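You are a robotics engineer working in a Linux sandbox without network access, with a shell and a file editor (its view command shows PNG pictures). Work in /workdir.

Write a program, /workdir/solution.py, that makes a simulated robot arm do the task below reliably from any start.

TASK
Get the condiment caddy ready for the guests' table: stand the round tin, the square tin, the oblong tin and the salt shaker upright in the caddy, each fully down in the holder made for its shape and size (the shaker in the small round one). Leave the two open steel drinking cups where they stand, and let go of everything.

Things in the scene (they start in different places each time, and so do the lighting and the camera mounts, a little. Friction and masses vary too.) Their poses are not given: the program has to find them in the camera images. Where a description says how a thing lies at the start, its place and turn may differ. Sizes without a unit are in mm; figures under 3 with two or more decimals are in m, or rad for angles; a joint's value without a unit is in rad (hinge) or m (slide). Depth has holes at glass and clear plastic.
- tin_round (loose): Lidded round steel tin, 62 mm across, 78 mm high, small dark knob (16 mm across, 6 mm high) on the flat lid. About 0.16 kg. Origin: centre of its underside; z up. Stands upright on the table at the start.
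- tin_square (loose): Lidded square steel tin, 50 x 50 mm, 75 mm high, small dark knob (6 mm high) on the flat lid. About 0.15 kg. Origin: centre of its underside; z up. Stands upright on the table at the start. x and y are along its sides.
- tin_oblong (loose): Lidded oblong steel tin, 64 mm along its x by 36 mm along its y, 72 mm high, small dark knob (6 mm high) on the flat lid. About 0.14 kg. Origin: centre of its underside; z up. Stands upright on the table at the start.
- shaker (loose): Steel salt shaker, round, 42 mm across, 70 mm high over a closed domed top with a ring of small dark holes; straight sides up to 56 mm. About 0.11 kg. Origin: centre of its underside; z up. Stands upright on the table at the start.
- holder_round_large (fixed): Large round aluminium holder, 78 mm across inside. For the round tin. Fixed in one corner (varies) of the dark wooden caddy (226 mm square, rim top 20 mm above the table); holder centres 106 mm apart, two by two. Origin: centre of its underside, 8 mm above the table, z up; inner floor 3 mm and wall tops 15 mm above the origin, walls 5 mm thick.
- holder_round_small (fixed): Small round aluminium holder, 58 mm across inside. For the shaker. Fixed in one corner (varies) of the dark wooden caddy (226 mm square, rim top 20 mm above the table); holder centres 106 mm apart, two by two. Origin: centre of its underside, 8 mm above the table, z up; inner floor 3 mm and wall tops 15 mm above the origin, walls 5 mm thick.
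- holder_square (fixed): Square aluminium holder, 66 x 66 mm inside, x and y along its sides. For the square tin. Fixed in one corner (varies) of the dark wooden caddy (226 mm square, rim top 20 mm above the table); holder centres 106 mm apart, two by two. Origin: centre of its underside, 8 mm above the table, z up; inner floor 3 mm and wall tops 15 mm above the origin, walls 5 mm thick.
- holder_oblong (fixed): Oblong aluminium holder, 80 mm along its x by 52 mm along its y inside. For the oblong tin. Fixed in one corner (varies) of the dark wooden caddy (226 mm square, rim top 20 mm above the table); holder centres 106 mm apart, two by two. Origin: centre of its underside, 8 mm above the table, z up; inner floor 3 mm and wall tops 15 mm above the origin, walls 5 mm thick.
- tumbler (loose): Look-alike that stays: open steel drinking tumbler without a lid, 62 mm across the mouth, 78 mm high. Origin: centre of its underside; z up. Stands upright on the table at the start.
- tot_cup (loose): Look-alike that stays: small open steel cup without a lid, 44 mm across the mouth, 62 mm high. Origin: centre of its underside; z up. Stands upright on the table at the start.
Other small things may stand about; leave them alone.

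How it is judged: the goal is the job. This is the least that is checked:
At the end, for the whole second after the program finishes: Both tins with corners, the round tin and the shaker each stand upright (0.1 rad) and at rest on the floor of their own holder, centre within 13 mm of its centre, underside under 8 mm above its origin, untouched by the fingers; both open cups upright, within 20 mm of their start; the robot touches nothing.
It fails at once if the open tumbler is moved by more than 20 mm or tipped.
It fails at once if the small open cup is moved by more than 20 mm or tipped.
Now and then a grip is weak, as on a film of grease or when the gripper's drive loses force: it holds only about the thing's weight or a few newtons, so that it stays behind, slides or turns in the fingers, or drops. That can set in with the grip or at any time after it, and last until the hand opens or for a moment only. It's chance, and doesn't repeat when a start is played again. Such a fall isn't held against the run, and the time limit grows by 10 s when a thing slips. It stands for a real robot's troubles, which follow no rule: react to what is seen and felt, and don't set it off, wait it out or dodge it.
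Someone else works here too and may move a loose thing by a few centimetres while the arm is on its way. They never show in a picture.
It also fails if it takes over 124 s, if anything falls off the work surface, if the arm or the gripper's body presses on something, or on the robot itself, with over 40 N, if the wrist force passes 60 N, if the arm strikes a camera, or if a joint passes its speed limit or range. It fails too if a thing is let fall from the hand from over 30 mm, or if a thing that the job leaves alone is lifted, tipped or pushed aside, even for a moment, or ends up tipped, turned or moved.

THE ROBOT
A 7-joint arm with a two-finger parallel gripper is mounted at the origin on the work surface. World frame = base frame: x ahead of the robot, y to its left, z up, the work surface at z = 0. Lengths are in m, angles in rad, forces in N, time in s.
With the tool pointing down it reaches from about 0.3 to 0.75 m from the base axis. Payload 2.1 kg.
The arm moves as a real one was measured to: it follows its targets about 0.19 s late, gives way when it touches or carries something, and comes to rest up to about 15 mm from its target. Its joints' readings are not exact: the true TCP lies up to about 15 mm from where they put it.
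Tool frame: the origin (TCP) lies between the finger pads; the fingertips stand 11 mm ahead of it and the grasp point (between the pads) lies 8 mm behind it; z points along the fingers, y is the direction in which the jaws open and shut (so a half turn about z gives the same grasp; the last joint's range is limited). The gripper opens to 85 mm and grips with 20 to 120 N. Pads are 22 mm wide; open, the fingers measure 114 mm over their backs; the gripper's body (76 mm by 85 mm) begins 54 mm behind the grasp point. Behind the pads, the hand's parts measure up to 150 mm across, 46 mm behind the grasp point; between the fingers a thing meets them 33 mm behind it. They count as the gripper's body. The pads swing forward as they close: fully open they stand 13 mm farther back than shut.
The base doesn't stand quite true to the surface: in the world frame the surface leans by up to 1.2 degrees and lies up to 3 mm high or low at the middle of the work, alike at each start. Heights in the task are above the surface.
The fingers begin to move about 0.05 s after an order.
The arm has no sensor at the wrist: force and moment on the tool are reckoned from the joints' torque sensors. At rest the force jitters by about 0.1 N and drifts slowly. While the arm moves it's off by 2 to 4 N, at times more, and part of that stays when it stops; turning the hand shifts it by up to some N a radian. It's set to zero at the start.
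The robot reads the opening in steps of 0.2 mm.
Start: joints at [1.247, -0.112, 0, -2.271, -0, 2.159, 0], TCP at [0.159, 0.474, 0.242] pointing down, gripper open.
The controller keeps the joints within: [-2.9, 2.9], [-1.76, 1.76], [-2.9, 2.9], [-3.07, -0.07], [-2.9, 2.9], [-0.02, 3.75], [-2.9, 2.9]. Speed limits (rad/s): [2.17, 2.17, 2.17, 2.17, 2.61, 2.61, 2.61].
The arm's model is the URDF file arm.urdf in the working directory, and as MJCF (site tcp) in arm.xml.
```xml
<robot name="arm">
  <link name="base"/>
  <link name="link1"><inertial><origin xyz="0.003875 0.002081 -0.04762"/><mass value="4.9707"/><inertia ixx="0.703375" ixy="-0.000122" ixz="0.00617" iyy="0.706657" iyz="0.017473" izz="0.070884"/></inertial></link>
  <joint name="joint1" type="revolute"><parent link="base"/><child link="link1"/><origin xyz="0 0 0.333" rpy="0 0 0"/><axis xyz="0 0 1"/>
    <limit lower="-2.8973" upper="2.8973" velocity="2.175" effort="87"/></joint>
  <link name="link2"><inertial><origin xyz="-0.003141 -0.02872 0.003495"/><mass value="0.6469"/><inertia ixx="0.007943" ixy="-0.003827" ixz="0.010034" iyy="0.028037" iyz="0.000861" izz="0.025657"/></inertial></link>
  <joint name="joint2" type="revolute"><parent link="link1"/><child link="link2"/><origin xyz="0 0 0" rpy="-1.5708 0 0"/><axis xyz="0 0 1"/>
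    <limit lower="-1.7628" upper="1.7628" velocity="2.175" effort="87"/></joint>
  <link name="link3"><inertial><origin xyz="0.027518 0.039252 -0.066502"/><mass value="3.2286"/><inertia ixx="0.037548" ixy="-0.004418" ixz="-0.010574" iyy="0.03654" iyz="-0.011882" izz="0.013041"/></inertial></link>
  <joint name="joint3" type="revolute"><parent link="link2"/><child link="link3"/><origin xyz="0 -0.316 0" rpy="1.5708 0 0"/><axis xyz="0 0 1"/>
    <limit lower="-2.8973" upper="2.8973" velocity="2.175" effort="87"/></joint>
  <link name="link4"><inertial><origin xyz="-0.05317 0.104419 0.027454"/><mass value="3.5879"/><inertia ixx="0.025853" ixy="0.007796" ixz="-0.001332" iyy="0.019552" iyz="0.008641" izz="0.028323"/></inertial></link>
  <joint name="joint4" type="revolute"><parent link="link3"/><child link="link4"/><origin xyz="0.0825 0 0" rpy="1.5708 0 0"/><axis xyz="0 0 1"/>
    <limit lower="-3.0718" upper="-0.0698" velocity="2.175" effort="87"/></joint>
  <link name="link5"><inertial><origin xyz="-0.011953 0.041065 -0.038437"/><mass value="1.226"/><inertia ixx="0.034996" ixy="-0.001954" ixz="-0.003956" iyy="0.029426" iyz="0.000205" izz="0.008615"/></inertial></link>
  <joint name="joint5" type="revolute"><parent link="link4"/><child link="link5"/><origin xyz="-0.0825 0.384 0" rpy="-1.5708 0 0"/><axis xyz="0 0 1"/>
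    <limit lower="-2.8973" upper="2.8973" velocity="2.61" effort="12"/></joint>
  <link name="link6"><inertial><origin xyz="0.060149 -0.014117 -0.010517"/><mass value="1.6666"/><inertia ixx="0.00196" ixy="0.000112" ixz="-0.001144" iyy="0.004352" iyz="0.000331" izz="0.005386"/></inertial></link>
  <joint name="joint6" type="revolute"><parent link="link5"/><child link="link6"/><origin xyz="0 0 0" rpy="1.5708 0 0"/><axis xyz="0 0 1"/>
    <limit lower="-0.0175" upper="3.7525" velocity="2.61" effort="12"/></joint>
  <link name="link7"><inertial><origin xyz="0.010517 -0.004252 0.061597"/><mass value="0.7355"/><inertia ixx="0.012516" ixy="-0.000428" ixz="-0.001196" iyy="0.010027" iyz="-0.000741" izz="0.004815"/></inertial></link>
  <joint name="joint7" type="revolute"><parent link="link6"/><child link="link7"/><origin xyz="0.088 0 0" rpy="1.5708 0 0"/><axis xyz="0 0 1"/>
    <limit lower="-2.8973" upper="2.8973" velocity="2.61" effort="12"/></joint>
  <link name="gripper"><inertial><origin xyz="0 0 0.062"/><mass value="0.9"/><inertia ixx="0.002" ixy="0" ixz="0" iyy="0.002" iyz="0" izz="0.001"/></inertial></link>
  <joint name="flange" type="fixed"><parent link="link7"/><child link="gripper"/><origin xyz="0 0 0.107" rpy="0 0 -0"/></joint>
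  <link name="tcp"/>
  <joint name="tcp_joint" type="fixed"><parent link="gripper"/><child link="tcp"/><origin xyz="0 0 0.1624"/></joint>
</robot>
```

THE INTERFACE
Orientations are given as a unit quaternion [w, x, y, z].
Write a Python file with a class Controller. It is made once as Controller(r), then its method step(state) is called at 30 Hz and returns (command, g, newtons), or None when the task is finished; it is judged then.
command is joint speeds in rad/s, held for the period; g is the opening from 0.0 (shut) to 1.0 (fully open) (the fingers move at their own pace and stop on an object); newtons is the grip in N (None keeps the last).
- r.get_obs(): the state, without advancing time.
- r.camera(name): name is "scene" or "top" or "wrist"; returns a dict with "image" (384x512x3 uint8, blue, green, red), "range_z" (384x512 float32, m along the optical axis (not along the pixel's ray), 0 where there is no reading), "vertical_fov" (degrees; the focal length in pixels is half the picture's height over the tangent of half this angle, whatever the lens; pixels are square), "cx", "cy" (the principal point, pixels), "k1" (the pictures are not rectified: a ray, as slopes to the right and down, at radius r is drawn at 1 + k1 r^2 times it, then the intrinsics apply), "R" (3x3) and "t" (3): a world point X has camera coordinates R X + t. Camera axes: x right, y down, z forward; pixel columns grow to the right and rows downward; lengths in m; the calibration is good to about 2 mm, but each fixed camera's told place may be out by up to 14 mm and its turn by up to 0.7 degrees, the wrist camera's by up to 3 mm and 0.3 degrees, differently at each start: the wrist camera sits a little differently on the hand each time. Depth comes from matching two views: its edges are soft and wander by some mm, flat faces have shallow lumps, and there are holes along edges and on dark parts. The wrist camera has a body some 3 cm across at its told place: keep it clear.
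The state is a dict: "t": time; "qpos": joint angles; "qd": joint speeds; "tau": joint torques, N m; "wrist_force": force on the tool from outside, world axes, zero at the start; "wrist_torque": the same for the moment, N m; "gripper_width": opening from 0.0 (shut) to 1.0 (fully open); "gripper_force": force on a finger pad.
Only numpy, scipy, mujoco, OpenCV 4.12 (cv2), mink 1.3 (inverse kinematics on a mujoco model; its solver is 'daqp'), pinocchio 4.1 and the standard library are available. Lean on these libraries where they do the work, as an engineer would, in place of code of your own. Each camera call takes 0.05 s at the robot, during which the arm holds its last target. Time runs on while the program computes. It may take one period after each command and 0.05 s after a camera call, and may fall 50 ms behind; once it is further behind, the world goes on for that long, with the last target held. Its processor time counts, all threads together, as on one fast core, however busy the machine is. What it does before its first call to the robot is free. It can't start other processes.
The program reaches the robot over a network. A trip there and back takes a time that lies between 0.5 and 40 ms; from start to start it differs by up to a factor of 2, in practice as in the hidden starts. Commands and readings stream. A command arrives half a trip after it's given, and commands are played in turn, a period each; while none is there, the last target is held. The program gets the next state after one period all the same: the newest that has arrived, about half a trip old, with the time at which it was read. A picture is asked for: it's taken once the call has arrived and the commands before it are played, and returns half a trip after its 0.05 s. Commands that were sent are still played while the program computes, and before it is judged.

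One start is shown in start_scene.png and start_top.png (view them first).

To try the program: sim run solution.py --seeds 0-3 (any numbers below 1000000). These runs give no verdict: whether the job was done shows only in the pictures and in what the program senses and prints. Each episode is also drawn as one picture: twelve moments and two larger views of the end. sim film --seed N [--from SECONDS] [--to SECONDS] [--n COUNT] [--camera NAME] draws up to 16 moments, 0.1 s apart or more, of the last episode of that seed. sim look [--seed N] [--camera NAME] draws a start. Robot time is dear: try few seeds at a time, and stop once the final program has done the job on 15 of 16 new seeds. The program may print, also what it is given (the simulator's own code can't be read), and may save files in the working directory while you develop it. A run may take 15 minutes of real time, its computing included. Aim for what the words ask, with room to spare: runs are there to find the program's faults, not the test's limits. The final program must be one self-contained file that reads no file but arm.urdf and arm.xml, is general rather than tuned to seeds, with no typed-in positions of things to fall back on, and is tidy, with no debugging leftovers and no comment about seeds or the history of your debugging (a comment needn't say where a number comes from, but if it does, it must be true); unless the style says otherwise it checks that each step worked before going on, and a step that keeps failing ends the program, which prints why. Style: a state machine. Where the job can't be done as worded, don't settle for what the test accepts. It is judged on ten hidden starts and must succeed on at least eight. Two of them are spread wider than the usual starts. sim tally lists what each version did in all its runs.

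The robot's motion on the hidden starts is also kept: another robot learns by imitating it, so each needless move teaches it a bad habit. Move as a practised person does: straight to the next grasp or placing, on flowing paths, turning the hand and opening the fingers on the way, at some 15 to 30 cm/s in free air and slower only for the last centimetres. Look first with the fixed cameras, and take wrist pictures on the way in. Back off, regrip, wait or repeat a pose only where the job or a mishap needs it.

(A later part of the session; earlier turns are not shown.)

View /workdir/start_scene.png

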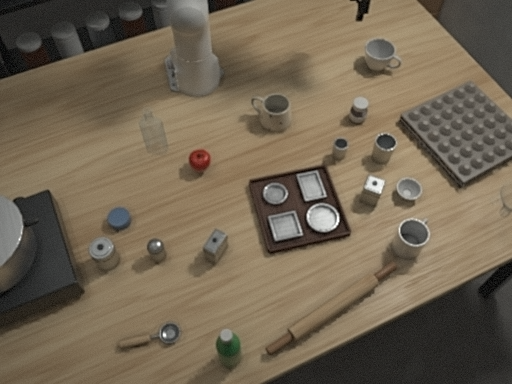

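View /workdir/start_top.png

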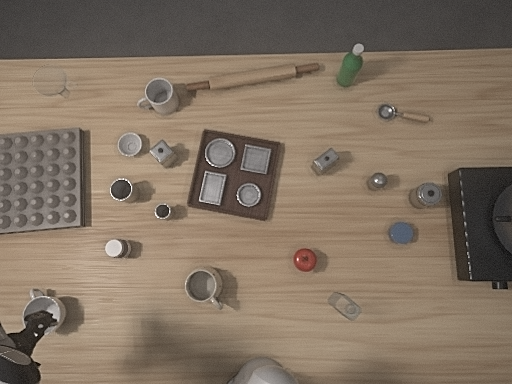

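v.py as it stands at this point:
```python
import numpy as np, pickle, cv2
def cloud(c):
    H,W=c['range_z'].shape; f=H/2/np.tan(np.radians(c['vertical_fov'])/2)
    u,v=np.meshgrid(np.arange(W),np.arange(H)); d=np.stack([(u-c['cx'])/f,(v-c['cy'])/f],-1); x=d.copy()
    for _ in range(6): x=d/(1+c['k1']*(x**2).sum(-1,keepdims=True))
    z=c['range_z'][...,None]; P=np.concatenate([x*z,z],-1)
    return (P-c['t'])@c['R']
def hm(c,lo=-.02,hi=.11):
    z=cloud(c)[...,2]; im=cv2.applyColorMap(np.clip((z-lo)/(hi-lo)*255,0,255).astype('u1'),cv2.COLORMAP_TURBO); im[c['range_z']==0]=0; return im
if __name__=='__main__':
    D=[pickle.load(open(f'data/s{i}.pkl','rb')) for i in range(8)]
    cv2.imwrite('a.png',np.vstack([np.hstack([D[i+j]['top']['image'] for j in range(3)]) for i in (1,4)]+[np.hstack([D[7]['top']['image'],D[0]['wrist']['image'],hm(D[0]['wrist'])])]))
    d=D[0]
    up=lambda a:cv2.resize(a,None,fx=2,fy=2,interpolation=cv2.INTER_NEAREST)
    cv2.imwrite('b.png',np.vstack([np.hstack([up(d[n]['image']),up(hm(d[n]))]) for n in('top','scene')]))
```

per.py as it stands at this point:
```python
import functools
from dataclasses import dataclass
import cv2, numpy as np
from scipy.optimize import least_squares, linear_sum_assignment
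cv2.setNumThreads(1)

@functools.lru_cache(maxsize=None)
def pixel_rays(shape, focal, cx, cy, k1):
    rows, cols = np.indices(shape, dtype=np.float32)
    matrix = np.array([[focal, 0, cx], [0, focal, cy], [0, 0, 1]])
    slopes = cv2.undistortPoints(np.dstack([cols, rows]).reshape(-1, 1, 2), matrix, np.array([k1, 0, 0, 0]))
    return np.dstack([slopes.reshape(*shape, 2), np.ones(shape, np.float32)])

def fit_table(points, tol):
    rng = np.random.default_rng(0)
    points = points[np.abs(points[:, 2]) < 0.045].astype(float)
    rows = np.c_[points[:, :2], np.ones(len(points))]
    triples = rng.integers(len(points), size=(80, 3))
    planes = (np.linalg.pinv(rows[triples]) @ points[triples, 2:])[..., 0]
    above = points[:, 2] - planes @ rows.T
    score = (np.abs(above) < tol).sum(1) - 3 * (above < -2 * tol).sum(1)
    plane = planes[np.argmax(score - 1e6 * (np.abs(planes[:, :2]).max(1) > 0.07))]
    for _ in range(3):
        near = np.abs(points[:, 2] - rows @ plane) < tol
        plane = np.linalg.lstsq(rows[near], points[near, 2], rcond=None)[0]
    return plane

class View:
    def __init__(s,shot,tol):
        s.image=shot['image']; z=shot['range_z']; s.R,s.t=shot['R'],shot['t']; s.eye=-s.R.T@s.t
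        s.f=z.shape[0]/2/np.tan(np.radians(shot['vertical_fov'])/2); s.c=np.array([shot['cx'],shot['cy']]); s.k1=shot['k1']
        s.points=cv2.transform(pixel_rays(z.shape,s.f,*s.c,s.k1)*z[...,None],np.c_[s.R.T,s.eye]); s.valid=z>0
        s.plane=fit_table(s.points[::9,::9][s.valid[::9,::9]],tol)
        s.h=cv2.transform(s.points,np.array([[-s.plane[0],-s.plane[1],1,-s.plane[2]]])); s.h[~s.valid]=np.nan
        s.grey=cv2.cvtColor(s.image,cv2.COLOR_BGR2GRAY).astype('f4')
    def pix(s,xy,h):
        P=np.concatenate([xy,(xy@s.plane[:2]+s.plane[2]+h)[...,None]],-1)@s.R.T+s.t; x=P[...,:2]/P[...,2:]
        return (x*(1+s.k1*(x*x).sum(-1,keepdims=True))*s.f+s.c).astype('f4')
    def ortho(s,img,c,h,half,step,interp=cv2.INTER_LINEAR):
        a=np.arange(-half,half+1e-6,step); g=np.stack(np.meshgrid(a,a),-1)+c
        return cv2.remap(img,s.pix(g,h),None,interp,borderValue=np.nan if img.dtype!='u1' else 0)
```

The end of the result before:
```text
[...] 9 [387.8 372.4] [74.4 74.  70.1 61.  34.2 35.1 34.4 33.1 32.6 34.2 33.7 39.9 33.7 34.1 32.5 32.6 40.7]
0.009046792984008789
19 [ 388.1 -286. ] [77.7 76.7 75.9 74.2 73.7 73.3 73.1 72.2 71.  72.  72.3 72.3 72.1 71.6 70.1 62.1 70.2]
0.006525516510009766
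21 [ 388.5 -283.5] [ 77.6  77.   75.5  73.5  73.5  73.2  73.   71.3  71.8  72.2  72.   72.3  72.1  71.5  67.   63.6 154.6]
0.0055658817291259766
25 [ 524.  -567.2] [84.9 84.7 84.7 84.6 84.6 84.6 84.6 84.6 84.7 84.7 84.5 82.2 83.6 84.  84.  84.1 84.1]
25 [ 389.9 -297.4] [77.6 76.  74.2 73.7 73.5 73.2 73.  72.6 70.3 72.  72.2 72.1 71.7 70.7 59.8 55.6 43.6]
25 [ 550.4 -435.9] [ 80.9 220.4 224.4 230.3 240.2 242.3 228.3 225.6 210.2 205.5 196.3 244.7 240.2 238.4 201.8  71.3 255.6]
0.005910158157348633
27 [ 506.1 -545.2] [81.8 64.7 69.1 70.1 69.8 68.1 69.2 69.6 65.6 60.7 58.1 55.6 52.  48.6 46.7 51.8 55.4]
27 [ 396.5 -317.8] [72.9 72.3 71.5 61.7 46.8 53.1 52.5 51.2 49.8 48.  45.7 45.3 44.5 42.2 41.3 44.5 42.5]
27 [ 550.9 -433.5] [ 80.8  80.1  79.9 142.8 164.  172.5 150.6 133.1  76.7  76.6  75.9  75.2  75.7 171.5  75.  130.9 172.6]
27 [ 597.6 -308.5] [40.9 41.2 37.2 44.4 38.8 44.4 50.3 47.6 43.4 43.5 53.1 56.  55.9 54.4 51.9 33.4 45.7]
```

```bash
cd /workdir; mkdir -p src; cat > src/a_head.py <<'E'
"""Stand three tins and a salt shaker in their holders in the condiment caddy.

The top camera gives a rough map of the table. Wrist pictures taken on the way in correct it
relative to the hand, which cancels the errors of the fixed camera and of the joint readings.
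Paths are sums of overlapping smooth strokes, so corrections blend in while the arm moves.
A state machine (class Controller) runs the job and checks each step.

Lengths are in m, angles in rad. "Height" is above the table, "z" is in the arm's frame.
"""
import enum
import functools
import itertools
import os
from collections import Counter, deque
from dataclasses import dataclass

import cv2
import mink
import mujoco
import numpy as np
from scipy.optimize import least_squares, linear_sum_assignment
from scipy.spatial.transform import Rotation

cv2.setNumThreads(1)

DT = 1 / 30
UP = np.array([0.0, 0.0, 1.0])


# ---------------------------------------------------------------- things and geometry

@dataclass(frozen=True)
class Kind:
    """A thing that goes into the caddy."""
    name: str
    length: float   # along its x
    width: float    # along its y
    height: float
    round: bool
    knob: bool

    @property
    def period(self):
        """The smallest turn about its axis that leaves a cornered thing the same."""
        return np.pi / 2 if self.length == self.width else np.pi

    def outline(self, xy):
        """Signed distance from the thing's outline, for points in its own frame."""
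        x, y = xy[..., 0], xy[..., 1]
        if self.round:
            return np.hypot(x, y) - self.width / 2
        return np.maximum(np.abs(x) - self.length / 2, np.abs(y) - self.width / 2)

    def surface(self, points):
        """Approximate signed distance from the thing's surface, for points in its own frame."""
        z, radius = points[..., 2], np.hypot(points[..., 0], points[..., 1])
        body = np.maximum(self.outline(points), np.maximum(z - self.height, -z))
        if self.knob:
            knob = np.maximum(radius - KNOB_RADIUS, np.abs(z - self.height) - KNOB_HEIGHT)
            return np.minimum(body, knob)
        return np.maximum(body, np.hypot(radius, np.maximum(z - DOME_CENTRE, 0)) - DOME_RADIUS)


ROUND_TIN = Kind("round tin", 0.062, 0.062, 0.078, round=True, knob=True)
SQUARE_TIN = Kind("square tin", 0.050, 0.050, 0.075, round=False, knob=True)
OBLONG_TIN = Kind("oblong tin", 0.064, 0.036, 0.072, round=False, knob=True)
SHAKER = Kind("shaker", 0.042, 0.042, 0.070, round=True, knob=False)
KINDS = (ROUND_TIN, SQUARE_TIN, OBLONG_TIN, SHAKER)

KNOB_RADIUS, KNOB_HEIGHT = 0.008, 0.006
DOME_CENTRE, DOME_RADIUS = 0.050, 0.0225    # a sphere that matches the shaker's shoulder

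CADDY_HALF, CADDY_FLOOR, RIM_TOP, RIM_WIDTH = 0.113, 0.008, 0.020, 0.008
HOLDER_PLAY, HOLDER_WALL, HOLDER_FLOOR, HOLDER_TOP = 0.008, 0.005, 0.011, 0.023
CORNERS = 0.053 * np.array([[1, 1], [1, -1], [-1, 1], [-1, -1]])


def turn(xy, angle):
    """Points turned about the vertical; xy[..., 0] and angle broadcast."""
    c, s = np.cos(angle), np.sin(angle)
    return np.stack([c * xy[..., 0] - s * xy[..., 1], s * xy[..., 0] + c * xy[..., 1]], -1)


def wrap(angle, period=2 * np.pi):
    return (angle + period / 2) % period - period / 2


def square_grid(half, step):
    """Grid of (x, y) around the origin, laid out as a picture with x along the rows."""
    axis = np.arange(-round(half / step), round(half / step) + 1) * step
    return np.dstack(np.meshgrid(axis, axis))


def frame(position, rotation):
    matrix = np.eye(4)
    matrix[:3, :3], matrix[:3, 3] = rotation, position
    return matrix


def into(matrix, points):
    """Points in the coordinates of a frame."""
    return (points - matrix[:3, 3]) @ matrix[:3, :3]


# A pose is (x, y, z, lean about x, lean about y, yaw). With no lean a thing stands upright and
# the hand points straight down.
FLIP = np.diag([1.0, -1.0, -1.0, 1.0])


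def thing_frame(pose):
    rotation = Rotation.from_rotvec([pose[3], pose[4], 0]) * Rotation.from_rotvec(pose[5] * UP)
    return frame(pose[:3], rotation.as_matrix())


def hand_frame(pose):
    return thing_frame(pose) @ FLIP


def thing_pose(matrix, near_yaw=0.0):
    axis = matrix[:3, 2]
    lean = np.array([-axis[1], axis[0], 0]) / np.sinc(np.arccos(np.clip(axis[2], -1, 1)) / np.pi)
    heading = Rotation.from_rotvec(-lean).apply(matrix[:3, 0])
    yaw = near_yaw + wrap(np.arctan2(heading[1], heading[0]) - near_yaw)
    return np.r_[matrix[:3, 3], lean[:2], yaw]


def hand_pose(matrix, near_yaw):
    return thing_pose(matrix @ FLIP, near_yaw)


E
cat > src/b_see.py <<'E'
# ---------------------------------------------------------------- pictures

CELL = 0.003    # of height maps


@functools.lru_cache(maxsize=None)
def pixel_rays(shape, focal, cx, cy, k1):
    """The undistorted ray (x, y, 1) of every pixel."""
    rows, cols = np.indices(shape, dtype=np.float32)
    intrinsics = np.array([[focal, 0, cx], [0, focal, cy], [0, 0, 1]])
    slopes = cv2.undistortPoints(np.dstack([cols, rows]).reshape(-1, 1, 2), intrinsics,
                                 np.array([k1, 0, 0, 0]))
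    return np.dstack([slopes.reshape(*shape, 2), np.ones(shape, np.float32)])


def fit_table(points, tolerance):
    """(a, b, c) of z = ax + by + c: the near-level plane with most points on it and few below."""
    points = points[np.abs(points[:, 2]) < 0.045].astype(float)
    rows = np.c_[points[:, :2], np.ones(len(points))]
    triples = np.random.default_rng(0).integers(len(points), size=(100, 3))
    planes = (np.linalg.pinv(rows[triples]) @ points[triples, 2:])[..., 0]
    above = points[:, 2] - planes @ rows.T
    score = (np.abs(above) < tolerance).sum(1) - 3 * (above < -2 * tolerance).sum(1)
    plane = planes[np.argmax(score - 1e6 * (np.abs(planes[:, :2]).max(1) > 0.06))]
    for _ in range(3):
        near = np.abs(points[:, 2] - rows @ plane) < tolerance
        plane = np.linalg.lstsq(rows[near], points[near, 2], rcond=None)[0]
    return plane


def on_table(plane, xy, height, yaw):
    """The pose of something upright at a height above the table."""
    return np.r_[xy, xy @ plane[:2] + plane[2] + height, plane[1], -plane[0], yaw]


class View:
    """A picture with its points in the arm's frame and their heights above the table."""

    def __init__(self, shot, close_up):
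        depth = shot["range_z"]
        self.image, self.close_up = shot["image"], close_up
        self.camera = frame(-shot["R"].T @ shot["t"], shot["R"].T)
        self.focal = depth.shape[0] / 2 / np.tan(np.radians(shot["vertical_fov"]) / 2)
        self.centre, self.k1 = np.array([shot["cx"], shot["cy"]]), shot["k1"]
        rays = pixel_rays(depth.shape, self.focal, *self.centre, self.k1)
        self.points = cv2.transform(rays * depth[..., None], self.camera[:3])
        self.valid = depth > 0
        self.hidden = np.zeros(depth.shape, np.uint8)
        self.plane = fit_table(self.points[::10, ::10][self.valid[::10, ::10]],
                               0.002 if close_up else 0.005)
        a, b, c = self.plane
        self.heights = cv2.transform(self.points, np.array([[-a, -b, 1, -c]]))
        self.heights[~self.valid] = np.nan

    def hide(self, mask):
        """Leave out the pixels of the robot and what it holds, and the soft edge around them."""
        self.hidden = cv2.dilate((mask & self.valid).astype(np.uint8), np.ones((11, 11), np.uint8))
        self.heights[self.hidden > 0] = np.nan

    def sample(self, layer, xy, height, outside=np.nan, method=cv2.INTER_NEAREST):
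        """A picture layer's values where the grid of points xy at a height is seen."""
        points = into(self.camera, np.dstack([xy, xy @ self.plane[:2] + self.plane[2] + height]))
        slopes = points[..., :2] / np.maximum(points[..., 2:], 1e-3)
        spread = np.minimum((slopes ** 2).sum(-1, keepdims=True), 2.0)
        pixels = slopes * (1 + self.k1 * spread) * self.focal + self.centre
        return cv2.remap(layer, pixels.astype(np.float32), None, method, borderValue=outside)

    def cloud(self, low, high):
        """Points (x, y, height) within a band of heights."""
        thin = np.s_[::2, ::2] if self.close_up else np.s_[:, :]
        heights = self.heights[thin]
        chosen = (heights > low) & (heights < high)
        return np.c_[self.points[thin][chosen][:, :2], heights[chosen]]

    def glass(self):
        """Points (x, y, height) that may belong to clear things, which leave big holes in depth."""
        holes = cv2.morphologyEx((~self.valid).astype(np.uint8), cv2.MORPH_OPEN, np.ones((9, 9), np.uint8))
        xy = square_grid(0.8, 2 * CELL)
        footing = self.sample(holes, xy, 0.0, outside=0)
        reach = cv2.dilate(footing, np.ones((5, 5), np.uint8)) > 0
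        return np.c_[xy[reach], np.full(reach.sum(), 0.14)]


def height_map(cloud, centre, half, cell=CELL):
    """The greatest height in each cell of square_grid(half, cell) + centre; 0 where there's none."""
    middle = round(half / cell)
    index = np.rint((cloud[:, :2] - centre) / cell).astype(int) + middle
    inside = ((index >= 0) & (index <= 2 * middle)).all(1)
    heights = np.zeros((2 * middle + 1, 2 * middle + 1), np.float32)
    np.maximum.at(heights, (index[inside, 1], index[inside, 0]), cloud[inside, 2].astype(np.float32))
    return heights


def disc(radius):
    return cv2.getStructuringElement(cv2.MORPH_ELLIPSE, (2 * radius + 1, 2 * radius + 1))


# ---------------------------------------------------------------- finding standing things

PATCH_STEP = 0.0015
PATCH = square_grid(0.045, PATCH_STEP)
PATCH_RADIUS = np.linalg.norm(PATCH, axis=-1)
SHAKER_SLICE = 0.008    # the shaker is measured this far below its top ...
SHAKER_SLICE_RADIUS = 0.0185    # ... where the dome has this radius


@dataclass
class Sighting:
    kind: Kind
    pose: np.ndarray    # of its underside
    footing: float      # height of its underside
    misfit: float       # up to about 1 for a true match


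@functools.lru_cache(maxsize=None)
def top_templates(kind):
    """Yaws, and for each the share of every PATCH cell that the thing's top covers."""
    yaws = np.zeros(1) if kind.round else np.arange(0, kind.period, np.radians(2))
    if kind.knob:
        distance = kind.outline(turn(PATCH, -yaws[:, None, None]))
    else:
        distance = PATCH_RADIUS[None] - SHAKER_SLICE_RADIUS
    return yaws, np.clip(0.5 - distance / 0.003, 0, 1).reshape(len(yaws), -1).astype(np.float32)


def closed_tops(view, centre, half):
    """Centres and heights of solid tops about as high and large as those of the things."""
    heights = height_map(view.cloud(0.056, 0.105), centre, half)
    solid = cv2.morphologyEx((heights > 0).astype(np.uint8), cv2.MORPH_CLOSE, np.ones((2, 2), np.uint8))
    solid = cv2.morphologyEx(solid, cv2.MORPH_OPEN, disc(3))
    count, labels, stats, middles = cv2.connectedComponentsWithStats(solid, connectivity=4)
    for label in range(1, count):
        if stats[label, cv2.CC_STAT_AREA] * CELL ** 2 < 0.008:
            top = np.percentile(heights[labels == label], 65)
            yield centre + (middles[label] - round(half / CELL)) * CELL, float(top)


def find_knob(view, xy, top):
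    """Place of the spot near xy that is darker than all around it, and its log contrast."""
    colours = view.sample(view.image, PATCH + xy, top + 0.004, (0, 0, 0), cv2.INTER_LINEAR)
    grey = np.log(cv2.cvtColor(colours, cv2.COLOR_BGR2GRAY).astype(np.float32) + 5)
    smooth = cv2.GaussianBlur(grey, (0, 0), 1.3)
    ring = np.rint(turn(np.array([0.013 / PATCH_STEP, 0]), np.arange(8) * np.pi / 4)).astype(int)
    around = np.sort([np.roll(smooth, shift, (0, 1)) for shift in ring], axis=0)[1]
    contrast = np.where(PATCH_RADIUS < 0.022, around - smooth, -1)
    best = np.unravel_index(np.argmax(contrast), contrast.shape)
    near = np.linalg.norm(PATCH - PATCH[best], axis=-1) < 0.012
    weights = near * np.clip((around[best] - smooth) / max(contrast[best], 0.01) - 0.5, 1e-6, 0.3)
    return xy + np.average(PATCH.reshape(-1, 2), 0, weights.ravel()), contrast[best]


def top_evidence(view, xy, level):
    """For each PATCH cell: 1 where there's a top at this height, -1 where not, 0 if unknown."""
    below = level - view.sample(view.heights, PATCH + xy, level)
    evidence = np.nan_to_num(np.clip((0.002 - below) / 0.002 if view.close_up else (0.010 - below) / 0.010, -1, 1))
    evidence[below < -0.018] = 0
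    return evidence


def colour_evidence(view, xy, top):
    """As top_evidence, from the hue, which keeps its edges when depth from afar doesn't."""
    colours = view.sample(view.image, PATCH + xy, top, (0, 0, 0), cv2.INTER_LINEAR).astype(np.float32)
    warmth = (colours[..., 2] - colours[..., 0]) / (colours[..., 2] + colours[..., 0] + 1)
    lid, table = np.median(warmth[PATCH_RADIUS < 0.016]), np.percentile(warmth, 75)
    return np.clip(1 - 5 * (warmth - lid) / max(table - lid, 0.05), -1, 1), abs(lid)


def sight(view, xy, top, footing):
    """How well each kind explains a closed top, standing at the height footing."""
    knob_xy, contrast = find_knob(view, xy, top)
    has_knob = contrast > 0.25
    if has_knob:
        xy, level = knob_xy, top - 0.004 * view.close_up
    else:
        level = top - SHAKER_SLICE * view.close_up
        match = cv2.filter2D(top_evidence(view, xy, level), -1, top_templates(SHAKER)[1].reshape(PATCH.shape[:2]))
        xy = xy + PATCH[match > match.max() - 0.03 * abs(match.max()) - 1e-6].mean(0)
    evidence = top_evidence(view, xy, level)
    hue, tint = colour_evidence(view, xy, top)
    if not view.close_up and has_knob:
        evidence = (evidence + np.where(evidence > -1, hue, -1)) / 2
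    middle = view.sample(view.heights, PATCH[24:-24, 24:-24] + xy, top)
    if not np.isfinite(middle).any() or tint > 0.15:
        return
    summit = np.nanpercentile(middle, 75)
    _, parts = cv2.connectedComponents((evidence >= 0.01).astype(np.uint8), connectivity=4)
    own = np.isin(parts, parts[PATCH_RADIUS < 0.012])
    covered = np.maximum(evidence, 0)[own].sum()
    for kind in KINDS:
        if kind.knob != has_knob:
            continue
        yaws, templates = top_templates(kind)
        overlap = templates @ evidence.ravel()
        best = np.argmax(overlap)
        shape_error = (covered - overlap[best]) / templates[best].sum()
        expected = footing + kind.height + (0.005 if view.close_up else 0.002) * kind.knob - 0.001 * (not view.close_up)
        misfit = shape_error / (0.2 if view.close_up else 0.3) + ((summit - expected) / (0.004 if view.close_up else 0.006)) ** 2
        s = Sighting(kind, on_table(view.plane, xy, footing, yaws[best]), footing, misfit)
        s.dbg = (contrast, shape_error, (summit - expected) * 1e3)
        yield s


def find_things(view, centre, half, footing=0.0):
    """Sightings within a square about centre, one list for each closed top."""
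    found = (list(sight(view, xy, top, footing)) for xy, top in closed_tops(view, centre, half))
    return [sightings for sightings in found if sightings]


# ---------------------------------------------------------------- finding the caddy

def ramp(distance, softness):
    """1 inside a shape, 0 outside, with a soft edge."""
    return 0.5 - 0.5 * np.tanh(distance / softness)


class Caddy:
    """Pose of the caddy, and for each kind the place and turn of its holder in it."""
    STEP = 0.002
    GRID = square_grid(0.130, STEP)

    def __init__(self, pose, layout):
        self.pose, self.layout, self.rough = pose, layout, True
        grid = self.GRID
        edge = np.abs(grid).max(-1) - CADDY_HALF
        relief = RIM_TOP * ramp(edge, 0.003) - (RIM_TOP - CADDY_FLOOR) * ramp(edge + RIM_WIDTH, 0.003)
        for kind, (corner, yaw) in layout.items():
            wall = kind.outline(turn(grid - corner, -yaw)) - HOLDER_PLAY
            relief += (HOLDER_TOP - CADDY_FLOOR) * ramp(wall - HOLDER_WALL, 0.003)
            relief -= (HOLDER_TOP - HOLDER_FLOOR) * ramp(wall, 0.003)
        self.relief = relief.astype(np.float32)

    def seat(self, kind):
        """The pose of a thing that stands in the middle of its holder."""
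        corner, yaw = self.layout[kind]
        return thing_pose(thing_frame(self.pose) @ thing_frame(np.r_[corner, HOLDER_FLOOR, 0, 0, yaw]))

    def relief_at(self, xy):
        cells = (xy / self.STEP + len(self.GRID) // 2).reshape(-1, 2)
        return map_coordinates(self.relief, cells.T[::-1], order=1).reshape(xy.shape[:-1])

    def measure(self, view, reach):
        """The caddy's pose in a wrist picture, up to reach from where it's thought to be, or None."""
        xy, yaw = self.pose[:2], self.pose[5]
        cloud = view.cloud(-0.012, 0.032)
        cloud = cloud[np.abs(turn(cloud[:, :2] - xy, -yaw)).max(1) < 0.130 + reach]
        if len(cloud) < 2000:
            return None
        # Coarse search: the walls, which stand out from their surroundings, against the model's.
        local = np.c_[turn(cloud[:, :2] - xy, -yaw), cloud[:, 2] + 0.02]
        heights = height_map(local, np.zeros(2), 0.130 + reach, self.STEP)
        seen = (heights > 0).astype(np.float32)
        walls = seen * (heights - cv2.blur(heights, (11, 11)) / (cv2.blur(seen, (11, 11)) + 1e-6))
        match = cv2.matchTemplate(walls, self.relief - cv2.blur(self.relief, (11, 11)), cv2.TM_CCORR)
        xy = xy + turn((np.array(cv2.minMaxLoc(match)[3]) - len(match) // 2) * self.STEP, yaw)
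        # Fine fit of place, turn and the plane underneath.
        cloud = cloud[np.abs(turn(cloud[:, :2] - xy, -yaw)).max(1) < 0.125]
        cloud = cloud[np.random.default_rng(0).integers(len(cloud), size=2000)]
        offsets = cloud[:, :2] - xy

        def residuals(v):
            return cloud[:, 2] - offsets @ v[3:5] - v[5] - self.relief_at(turn(offsets - v[:2], -yaw - v[2]))

        fit = least_squares(residuals, np.zeros(6), loss="soft_l1", f_scale=0.0015, max_nfev=8,
                            x_scale=[1, 1, 10, 5, 5, 1], ftol=1e-3)
        v = fit.x
        model = cloud[:, 2] - offsets @ v[3:5] - v[5] - fit.fun
        on_walls = model > 0.015
        self.dbg = (on_walls.sum(), np.median(np.abs(fit.fun[on_walls])) * 1e3, fit.nfev, v)
        if on_walls.sum() < 60 or np.median(np.abs(fit.fun[on_walls])) > 0.003:
            return None
        plane = view.plane + np.r_[v[3:5], v[5] - v[3:5] @ xy]
        return on_table(plane, xy + v[:2], 0.0, yaw + v[2])


def find_caddy(view):
    """The caddy in a picture from above: a low dark square with four bright holders. Or None."""
    grid = square_grid(0.8, CELL)
    grey = cv2.cvtColor(view.image, cv2.COLOR_BGR2GRAY).astype(np.float32)
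    tone = view.sample(grey, grid, 0.016, method=cv2.INTER_LINEAR)
    heights = view.sample(view.heights, grid, 0.016)
    raised = cv2.blur(((heights > 0.005) & (heights < 0.028)).astype(np.float32), (75, 75))
    centre = grid[np.unravel_index(np.argmax(raised), raised.shape)]

    def tones(xy, yaw, points):
        where = (turn(points, yaw) + xy) / CELL + len(grid) // 2
        return cv2.remap(level, where.astype(np.float32), None, cv2.INTER_LINEAR)

    near = np.abs(grid - centre).max(-1) < 0.1
    dark, bright = np.nanpercentile(tone[near], [20, 85])
    level = np.nan_to_num(np.clip(2 * (tone - dark) / (0.6 * (bright - dark)) - 1, -1, 1)).astype(np.float32)
    # Pose: dark wood along the rim and on the cross between the holders, bright spots within.
    points = square_grid(0.125, CELL)
    edge = np.abs(points).max(-1)
    spots = np.linalg.norm(np.abs(points) - CORNERS[0], axis=-1) < 0.030
    wood = ((edge > 0.100) | (np.abs(points).min(-1) < 0.007)) & (edge < CADDY_HALF)
    template = (spots * 1.0 + (edge > CADDY_HALF + 0.002) - wood).astype(np.float32)
    trials = []
    for yaw in np.radians(np.arange(-45, 45, 1.0)):
        match = cv2.matchTemplate(tones(centre, yaw, square_grid(0.125 + 0.036, CELL)), template, cv2.TM_CCORR)
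        _, score, _, cell = cv2.minMaxLoc(match)
        trials.append((score, yaw, *(centre + turn((np.array(cell) - len(match) // 2) * CELL, yaw))))
    score, yaw, *xy = max(trials)
    print('caddy score %.2f' % (score / np.abs(template).sum()), end=' ')
    if score < 0.4 * np.abs(template).sum():
        return None
    # Layout: which holder's outline, with which turn, fits which corner.
    points = square_grid(0.052, 0.002)
    fits = np.array([[[(tones(xy, yaw, points + corner)
                        * (kind.outline(turn(points, quarter)) < HOLDER_PLAY + HOLDER_WALL)).sum()
                       for quarter in (0, np.pi / 2)] for corner in CORNERS] for kind in KINDS])
    _, corners = linear_sum_assignment(fits.max(-1), maximize=True)
    layout = {kind: (CORNERS[c], np.argmax(fits[k, c]) * np.pi / 2)
              for k, (kind, c) in enumerate(zip(KINDS, corners))}
    tot = sorted(sum(fits.max(-1)[k, p[k]] for k in range(4)) for p in itertools.permutations(range(4)))
    print('margin %.0f' % (tot[-1] - tot[-2]), 'obl', np.diff(fits[2, corners[2]]))
    return Caddy(on_table(view.plane, np.array(xy), 0.0, yaw), layout)


E
sed -i 's/^from scipy.optimize/from scipy.ndimage import map_coordinates\nfrom scipy.optimize/' src/a_head.py
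cat src/a_head.py src/b_see.py > per.py
cat > t2.py <<'E'
from per import *
import pickle,time
np.set_printoptions(precision=2,suppress=True,linewidth=200)
ims=[]
def draw(v,im,kind,pose,h,col,grow=0):
    g=square_grid(.06,.0005); e=abs(kind.outline(g)-grow)<.0002; xy=turn(g[e],pose[5])+pose[:2]
    U=np.dstack(np.meshgrid(np.arange(512.),np.arange(384.))).astype('f4')
    p=v.sample(U,xy[None],h,0,cv2.INTER_LINEAR)[0]*2+.5
    im[np.clip(p[:,1].round().astype(int),0,767),np.clip(p[:,0].round().astype(int),0,1023)]=col
COL=dict(zip(KINDS,[(0,0,255),(0,255,0),(255,0,0),(0,255,255)]))
if __name__=='__main__':
  for i in range(32):
    D=pickle.load(open(f'data/s{i}.pkl','rb')); t=time.time(); v=View(D['top'],False); print(i,end=' ')
    c=find_caddy(v); t1=time.time(); F=find_things(v,np.zeros(2),.8); t2=time.time()
    im=cv2.resize(v.image,None,fx=2,fy=2)
    for k in KINDS:
        S=sorted([s for f in F for s in f if s.kind==k],key=lambda s:s.misfit)
        print('   ',k.name[:6],*['%.2f %s'%(s.misfit,np.array(s.dbg)) for s in S[:2]])
        draw(v,im,k,S[0].pose,k.height,COL[k]); draw(v,im,k,c.seat(k),.023,COL[k],.013)
    ims.append(im[200:580,180:860])
  print(t1-t,t2-t1)
  for n,o in (('a',0),('b',15)): cv2.imwrite(n+'.png',np.vstack([np.hstack(ims[o+i*3:o+i*3+3]) for i in range(5)]))
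E
python t2.py
```

View /workdir/a.png

```text
0 caddy score 0.82 margin 309 obl [-690.41]
    round  0.98 [0.93 0.29 0.18] 1.12 [0.86 0.19 4.21]
    square 0.97 [0.93 0.21 3.18] 1.37 [ 0.82  0.33 -3.09]
    oblong 0.74 [ 0.82  0.22 -0.09] 2.05 [0.93 0.3  6.18]
    shaker 2.75 [0.06 0.22 8.56]
1 caddy score 0.88 margin 372 obl [-742.23]
    round  0.69 [0.64 0.17 2.22] 1.48 [ 0.68  0.31 -3.99]
    square 0.75 [ 0.68  0.22 -0.99] 1.18 [0.64 0.13 5.22]
    oblong 1.14 [0.68 0.31 2.01] 1.17 [0.62 0.28 2.88]
    shaker 0.50 [0.2  0.14 0.93] 2.42 [0.19 0.05 9.  ]
2 caddy score 0.85 margin 268 obl [-634.02]
    round  0.98 [0.91 0.29 0.92] 1.05 [1.18 0.13 4.76]
    square 1.17 [0.91 0.22 3.92] 1.19 [0.96 0.22 4.11]
    oblong 1.95 [0.91 0.19 6.92] 2.37 [0.96 0.29 7.11]
    shaker 1.57 [0.02 0.21 5.57]
3 caddy score 0.73 margin 384 obl [-683.84]
    round  1.15 [0.85 0.18 4.52] 1.16 [0.8  0.33 1.33]
    square 1.36 [0.8  0.25 4.33] 1.48 [1.04 0.35 3.28]
    oblong 1.73 [1.04 0.19 6.28] 2.33 [0.8  0.25 7.33]
    shaker 1.60 [0.05 0.11 6.64]
4 caddy score 0.81 margin 312 obl [-707.86]
    round  0.52 [0.78 0.15 0.96] 1.33 [ 0.8   0.37 -1.98]
    square 0.71 [0.78 0.08 3.96] 0.89 [0.8  0.26 1.02]
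    oblong 0.85 [0.83 0.22 1.97] 1.47 [0.8  0.31 4.02]
    shaker 3.90 [ 0.05  0.2  10.8 ]
5 caddy score 0.88 margin 313 obl [-702.3]
    round  0.76 [0.88 0.2  1.71] 1.05 [ 0.94  0.28 -2.07]
    square 0.67 [0.94 0.19 0.93] 0.99 [ 0.84  0.3  -0.31]
    oblong 0.89 [0.84 0.21 2.69] 1.28 [0.94 0.25 3.93]
    shaker 1.28 [0.19 0.37 1.52] 1.79 [0.07 0.07 7.46]
6 caddy score 0.85 margin 334 obl [-702.94]
    round  0.83 [0.8  0.23 1.29] 1.36 [0.76 0.12 5.85]
    square 0.96 [0.8  0.13 4.29] 1.20 [ 0.76  0.36 -0.52]
    oblong 0.87 [0.76 0.21 2.48] 2.29 [0.8  0.25 7.29]
    shaker 0.36 [0.23 0.11 0.06] 3.01 [0.03 0.07 9.98]
7 caddy score 0.76 margin 349 obl [-646.56]
    round  0.82 [0.9  0.17 3.06] 1.20 [0.89 0.33 1.8 ]
    square 1.12 [0.77 0.33 0.23] 1.39 [0.9  0.11 6.06]
    oblong 0.99 [0.77 0.21 3.23] 2.45 [ 0.37  0.52 -5.11]
    shaker 1.81 [0.08 0.16 6.77]
8 caddy score 0.74 margin 357 obl [-673.96]
    round  1.07 [1.06 0.1  5.21] 1.28 [1.12 0.37 1.27]
    square 1.15 [1.14 0.34 0.74] 1.33 [1.12 0.25 4.27]
    oblong 1.09 [1.14 0.21 3.74] 2.63 [1.12 0.35 7.27]
    shaker 2.17 [0.18 0.19 7.42]
9 caddy score 0.87 margin 254 obl [-677.68]
    round  1.08 [ 1.09  0.32 -0.36] 1.66 [ 0.98  0.36 -4.08]
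    square 0.94 [1.09 0.22 2.64] 1.00 [ 0.98  0.29 -1.08]
    oblong 0.73 [0.98 0.19 1.92] 1.87 [1.09 0.29 5.64]
    shaker 3.33 [ 0.23  0.09 10.44]
10 caddy score 0.86 margin 332 obl [-737.12]
    round  1.02 [0.65 0.23 3.04] 1.29 [0.62 0.36 1.86]
    square 1.27 [ 0.5   0.33 -2.57] 1.48 [0.65 0.14 6.04]
    oblong 0.74 [0.5  0.22 0.43] 2.67 [0.62 0.29 7.86]
    shaker 1.70 [0.01 0.16 6.49]
11 caddy score 0.79 margin 275 obl [-634.94]
    round  0.90 [ 1.01  0.27 -0.08] 1.14 [0.9  0.21 3.98]
    square 0.85 [1.01 0.18 2.92] 1.26 [ 0.95  0.34 -2.18]
    oblong 0.74 [0.95 0.22 0.82] 1.81 [1.01 0.25 5.92]
    shaker 1.71 [0.01 0.17 6.41]
12 caddy score 0.78 margin 333 obl [-681.31]
    round  0.72 [1.01 0.13 3.28] 1.02 [1.2  0.28 1.82]
    square 1.21 [ 1.14  0.35 -1.16] 1.25 [1.2  0.18 4.82]
    oblong 0.89 [1.14 0.24 1.84] 2.43 [1.2  0.22 7.82]
    shaker 2.20 [0.   0.18 7.62]
13 caddy score 0.79 margin 266 obl [-686.06]
    round  0.93 [ 1.11  0.27 -1.19] 1.30 [ 0.78  0.37 -1.46]
    square 0.60 [1.11 0.15 1.81] 1.12 [0.78 0.32 1.54]
    oblong 1.14 [0.78 0.17 4.54] 1.53 [1.11 0.27 4.81]
    shaker 2.37 [0.06 0.18 7.94]
14 caddy score 0.66 margin 376 obl [-643.47]
    round  1.04 [0.79 0.18 3.99] 1.32 [ 0.91  0.33 -2.86]
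    square 0.70 [0.91 0.21 0.14] 1.13 [1.01 0.34 0.16]
    oblong 0.96 [1.01 0.21 3.16] 1.12 [0.91 0.25 3.14]
    shaker 2.43 [0.01 0.2  7.99]
15 caddy score 0.74 margin 382 obl [-648.19]
    round  0.88 [ 0.82  0.26 -0.49] 0.95 [0.76 0.14 4.15]
    square 0.68 [0.82 0.15 2.51] 1.29 [ 0.81  0.39 -0.08]
    oblong 1.03 [0.81 0.24 2.92] 1.69 [0.82 0.25 5.51]
    shaker 3.74 [0.1 0.3 9.9]
16 caddy score 0.80 margin 107 obl [-572.32]
    round  0.84 [1.   0.24 1.41] 1.20 [1.13 0.34 1.56]
    square 1.08 [ 1.01  0.32 -0.03] 1.16 [1.   0.19 4.41]
    oblong 0.88 [1.01 0.19 2.97] 2.45 [1.   0.28 7.41]
    shaker 1.74 [0.06 0.21 6.17]
17 caddy score 0.82 margin 341 obl [-715.41]
    round  1.23 [ 0.6   0.36 -1.14] 1.46 [0.5  0.23 5.06]
    square 1.01 [0.6  0.27 1.86] 1.19 [ 0.53  0.35 -0.47]
    oblong 0.93 [0.53 0.23 2.53] 1.81 [0.6  0.35 4.86]
    shaker 1.66 [0.01 0.12 6.76] 63.08 [ 0.07  0.2  47.4 ]
18 caddy score 0.85 margin 342 obl [-692.88]
    round  0.91 [0.86 0.2  2.9 ] 0.91 [0.99 0.26 1.25]
    square 1.06 [0.99 0.17 4.25] 1.49 [0.86 0.16 5.9 ]
    oblong 0.88 [0.79 0.26 0.41] 2.25 [0.99 0.24 7.25]
    shaker 2.57 [0.03 0.18 8.44]
19 caddy score 0.80 margin 377 obl [-737.77]
    round  0.88 [ 0.58  0.26 -0.34] 1.44 [ 0.74  0.37 -2.84]
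    square 0.69 [0.58 0.15 2.66] 0.98 [0.74 0.29 0.16]
    oblong 1.01 [0.74 0.22 3.16] 1.68 [0.58 0.24 5.66]
    shaker 2.94 [0.03 0.12 9.59]
20 caddy score 0.75 margin 302 obl [-757.93]
    round  0.84 [0.51 0.15 3.47] 1.31 [0.91 0.31 3.21]
    square 0.86 [0.51 0.26 0.07] 1.53 [0.51 0.11 6.47]
    oblong 0.95 [0.51 0.21 3.07] 2.14 [ 0.35  0.51 -3.94]
    shaker 1.90 [0.01 0.14 7.2 ]
21 caddy score 0.73 margin 287 obl [-678.98]
    round  0.83 [0.86 0.25 0.11] 1.15 [0.64 0.16 4.67]
    square 0.75 [0.86 0.14 3.11] 1.19 [ 0.77  0.34 -1.5 ]
    oblong 0.80 [0.77 0.22 1.5 ] 1.89 [0.86 0.25 6.11]
    shaker 1.93 [0.02 0.13 7.38]
22 caddy score 0.78 margin 346 obl [-603.39]
    round  1.06 [0.86 0.32 0.24] 1.13 [0.94 0.21 3.96]
    square 0.98 [0.86 0.21 3.24] 1.14 [0.84 0.28 2.75]
    oblong 1.47 [0.84 0.17 5.75] 1.92 [0.86 0.25 6.24]
    shaker 1.76 [0.2  0.36 4.48] 3.18 [0.04 0.13 9.91]
23 caddy score 0.72 margin 357 obl [-656.02]
    round  0.74 [0.8  0.14 3.1 ] 0.86 [1.02 0.26 0.42]
    square 0.87 [1.02 0.16 3.42] 1.19 [ 0.86  0.35 -0.81]
    oblong 0.88 [0.86 0.22 2.19] 1.74 [1.02 0.18 6.42]
    shaker 1.74 [0.01 0.19 6.32] 12.11 [ 0.06  0.36 19.82]
24 caddy score 0.80 margin 217 obl [-627.92]
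    round  0.56 [0.99 0.14 1.8 ] 1.14 [ 0.92  0.33 -1.48]
    square 0.77 [0.92 0.21 1.52] 1.02 [0.99 0.11 4.8 ]
    oblong 1.34 [0.94 0.17 5.32] 1.58 [0.92 0.3  4.52]
    shaker 2.50 [0.02 0.19 8.18]
25 caddy score 0.71 margin 364 obl [-690.97]
    round  0.84 [0.79 0.25 0.36] 1.01 [0.72 0.13 4.59]
    square 0.78 [0.79 0.14 3.36] 1.05 [ 0.69  0.31 -0.96]
    oblong 0.72 [0.69 0.18 2.04] 1.90 [0.79 0.23 6.36]
    shaker 1.00 [0.11 0.11 4.74] 1.47 [0.05 0.43 1.27]
26 caddy score 0.88 margin 273 obl [-696.28]
    round  1.14 [ 0.71  0.34 -0.23] 1.24 [0.63 0.19 4.67]
    square 0.94 [0.71 0.22 2.77] 1.50 [ 0.64  0.34 -3.62]
    oblong 0.68 [ 0.64  0.2  -0.62] 1.99 [0.71 0.32 5.77]
    shaker 0.50 [0.18 0.15 0.02] 1.03 [0.01 0.05 5.64]
27 caddy score 0.80 margin 360 obl [-620.42]
    round  0.74 [0.98 0.18 2.25] 1.13 [ 0.86  0.32 -1.24]
    square 0.86 [0.86 0.23 1.76] 1.18 [0.98 0.12 5.25]
    oblong 0.84 [0.92 0.25 0.31] 1.54 [0.86 0.27 4.76]
    shaker 0.81 [0.04 0.17 2.91] 1.29 [0.22 0.32 2.84]
28 caddy score 0.76 margin 317 obl [-608.69]
    round  1.44 [0.92 0.36 2.82] 1.51 [1.03 0.21 5.36]
    square 1.43 [1.15 0.41 1.42] 1.74 [0.92 0.24 5.82]
    oblong 1.66 [1.15 0.34 4.42] 2.87 [ 0.35  0.56 -6.01]
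    shaker 2.39 [0.01 0.1  8.59]
29 caddy score 0.74 margin 259 obl [-601.87]
    round  0.60 [0.73 0.13 2.49] 0.92 [ 1.2   0.27 -0.72]
    square 0.69 [1.2  0.16 2.28] 0.93 [ 1.06  0.28 -0.73]
    oblong 0.57 [1.06 0.13 2.27] 1.50 [1.2  0.22 5.28]
    shaker 1.45 [0.2  0.15 5.89]
30 caddy score 0.76 margin 333 obl [-647.73]
    round  1.16 [1.09 0.15 4.81] 1.36 [ 0.85  0.41 -0.4 ]
    square 1.31 [0.85 0.34 2.6 ] 1.83 [1.19 0.26 5.92]
    oblong 1.56 [0.85 0.21 5.6 ] 3.32 [1.19 0.33 8.92]
    shaker 3.43 [ 0.02  0.12 10.43]
31 caddy score 0.84 margin 335 obl [-681.]
    round  0.88 [0.97 0.26 0.12] 1.20 [ 0.96  0.34 -1.47]
    square 0.80 [0.97 0.16 3.12] 1.07 [0.96 0.3  1.53]
    oblong 1.15 [0.96 0.17 4.53] 1.90 [0.97 0.26 6.12]
    shaker 2.15 [0.03 0.18 7.48]
0.3399627208709717 0.03833770751953125
```

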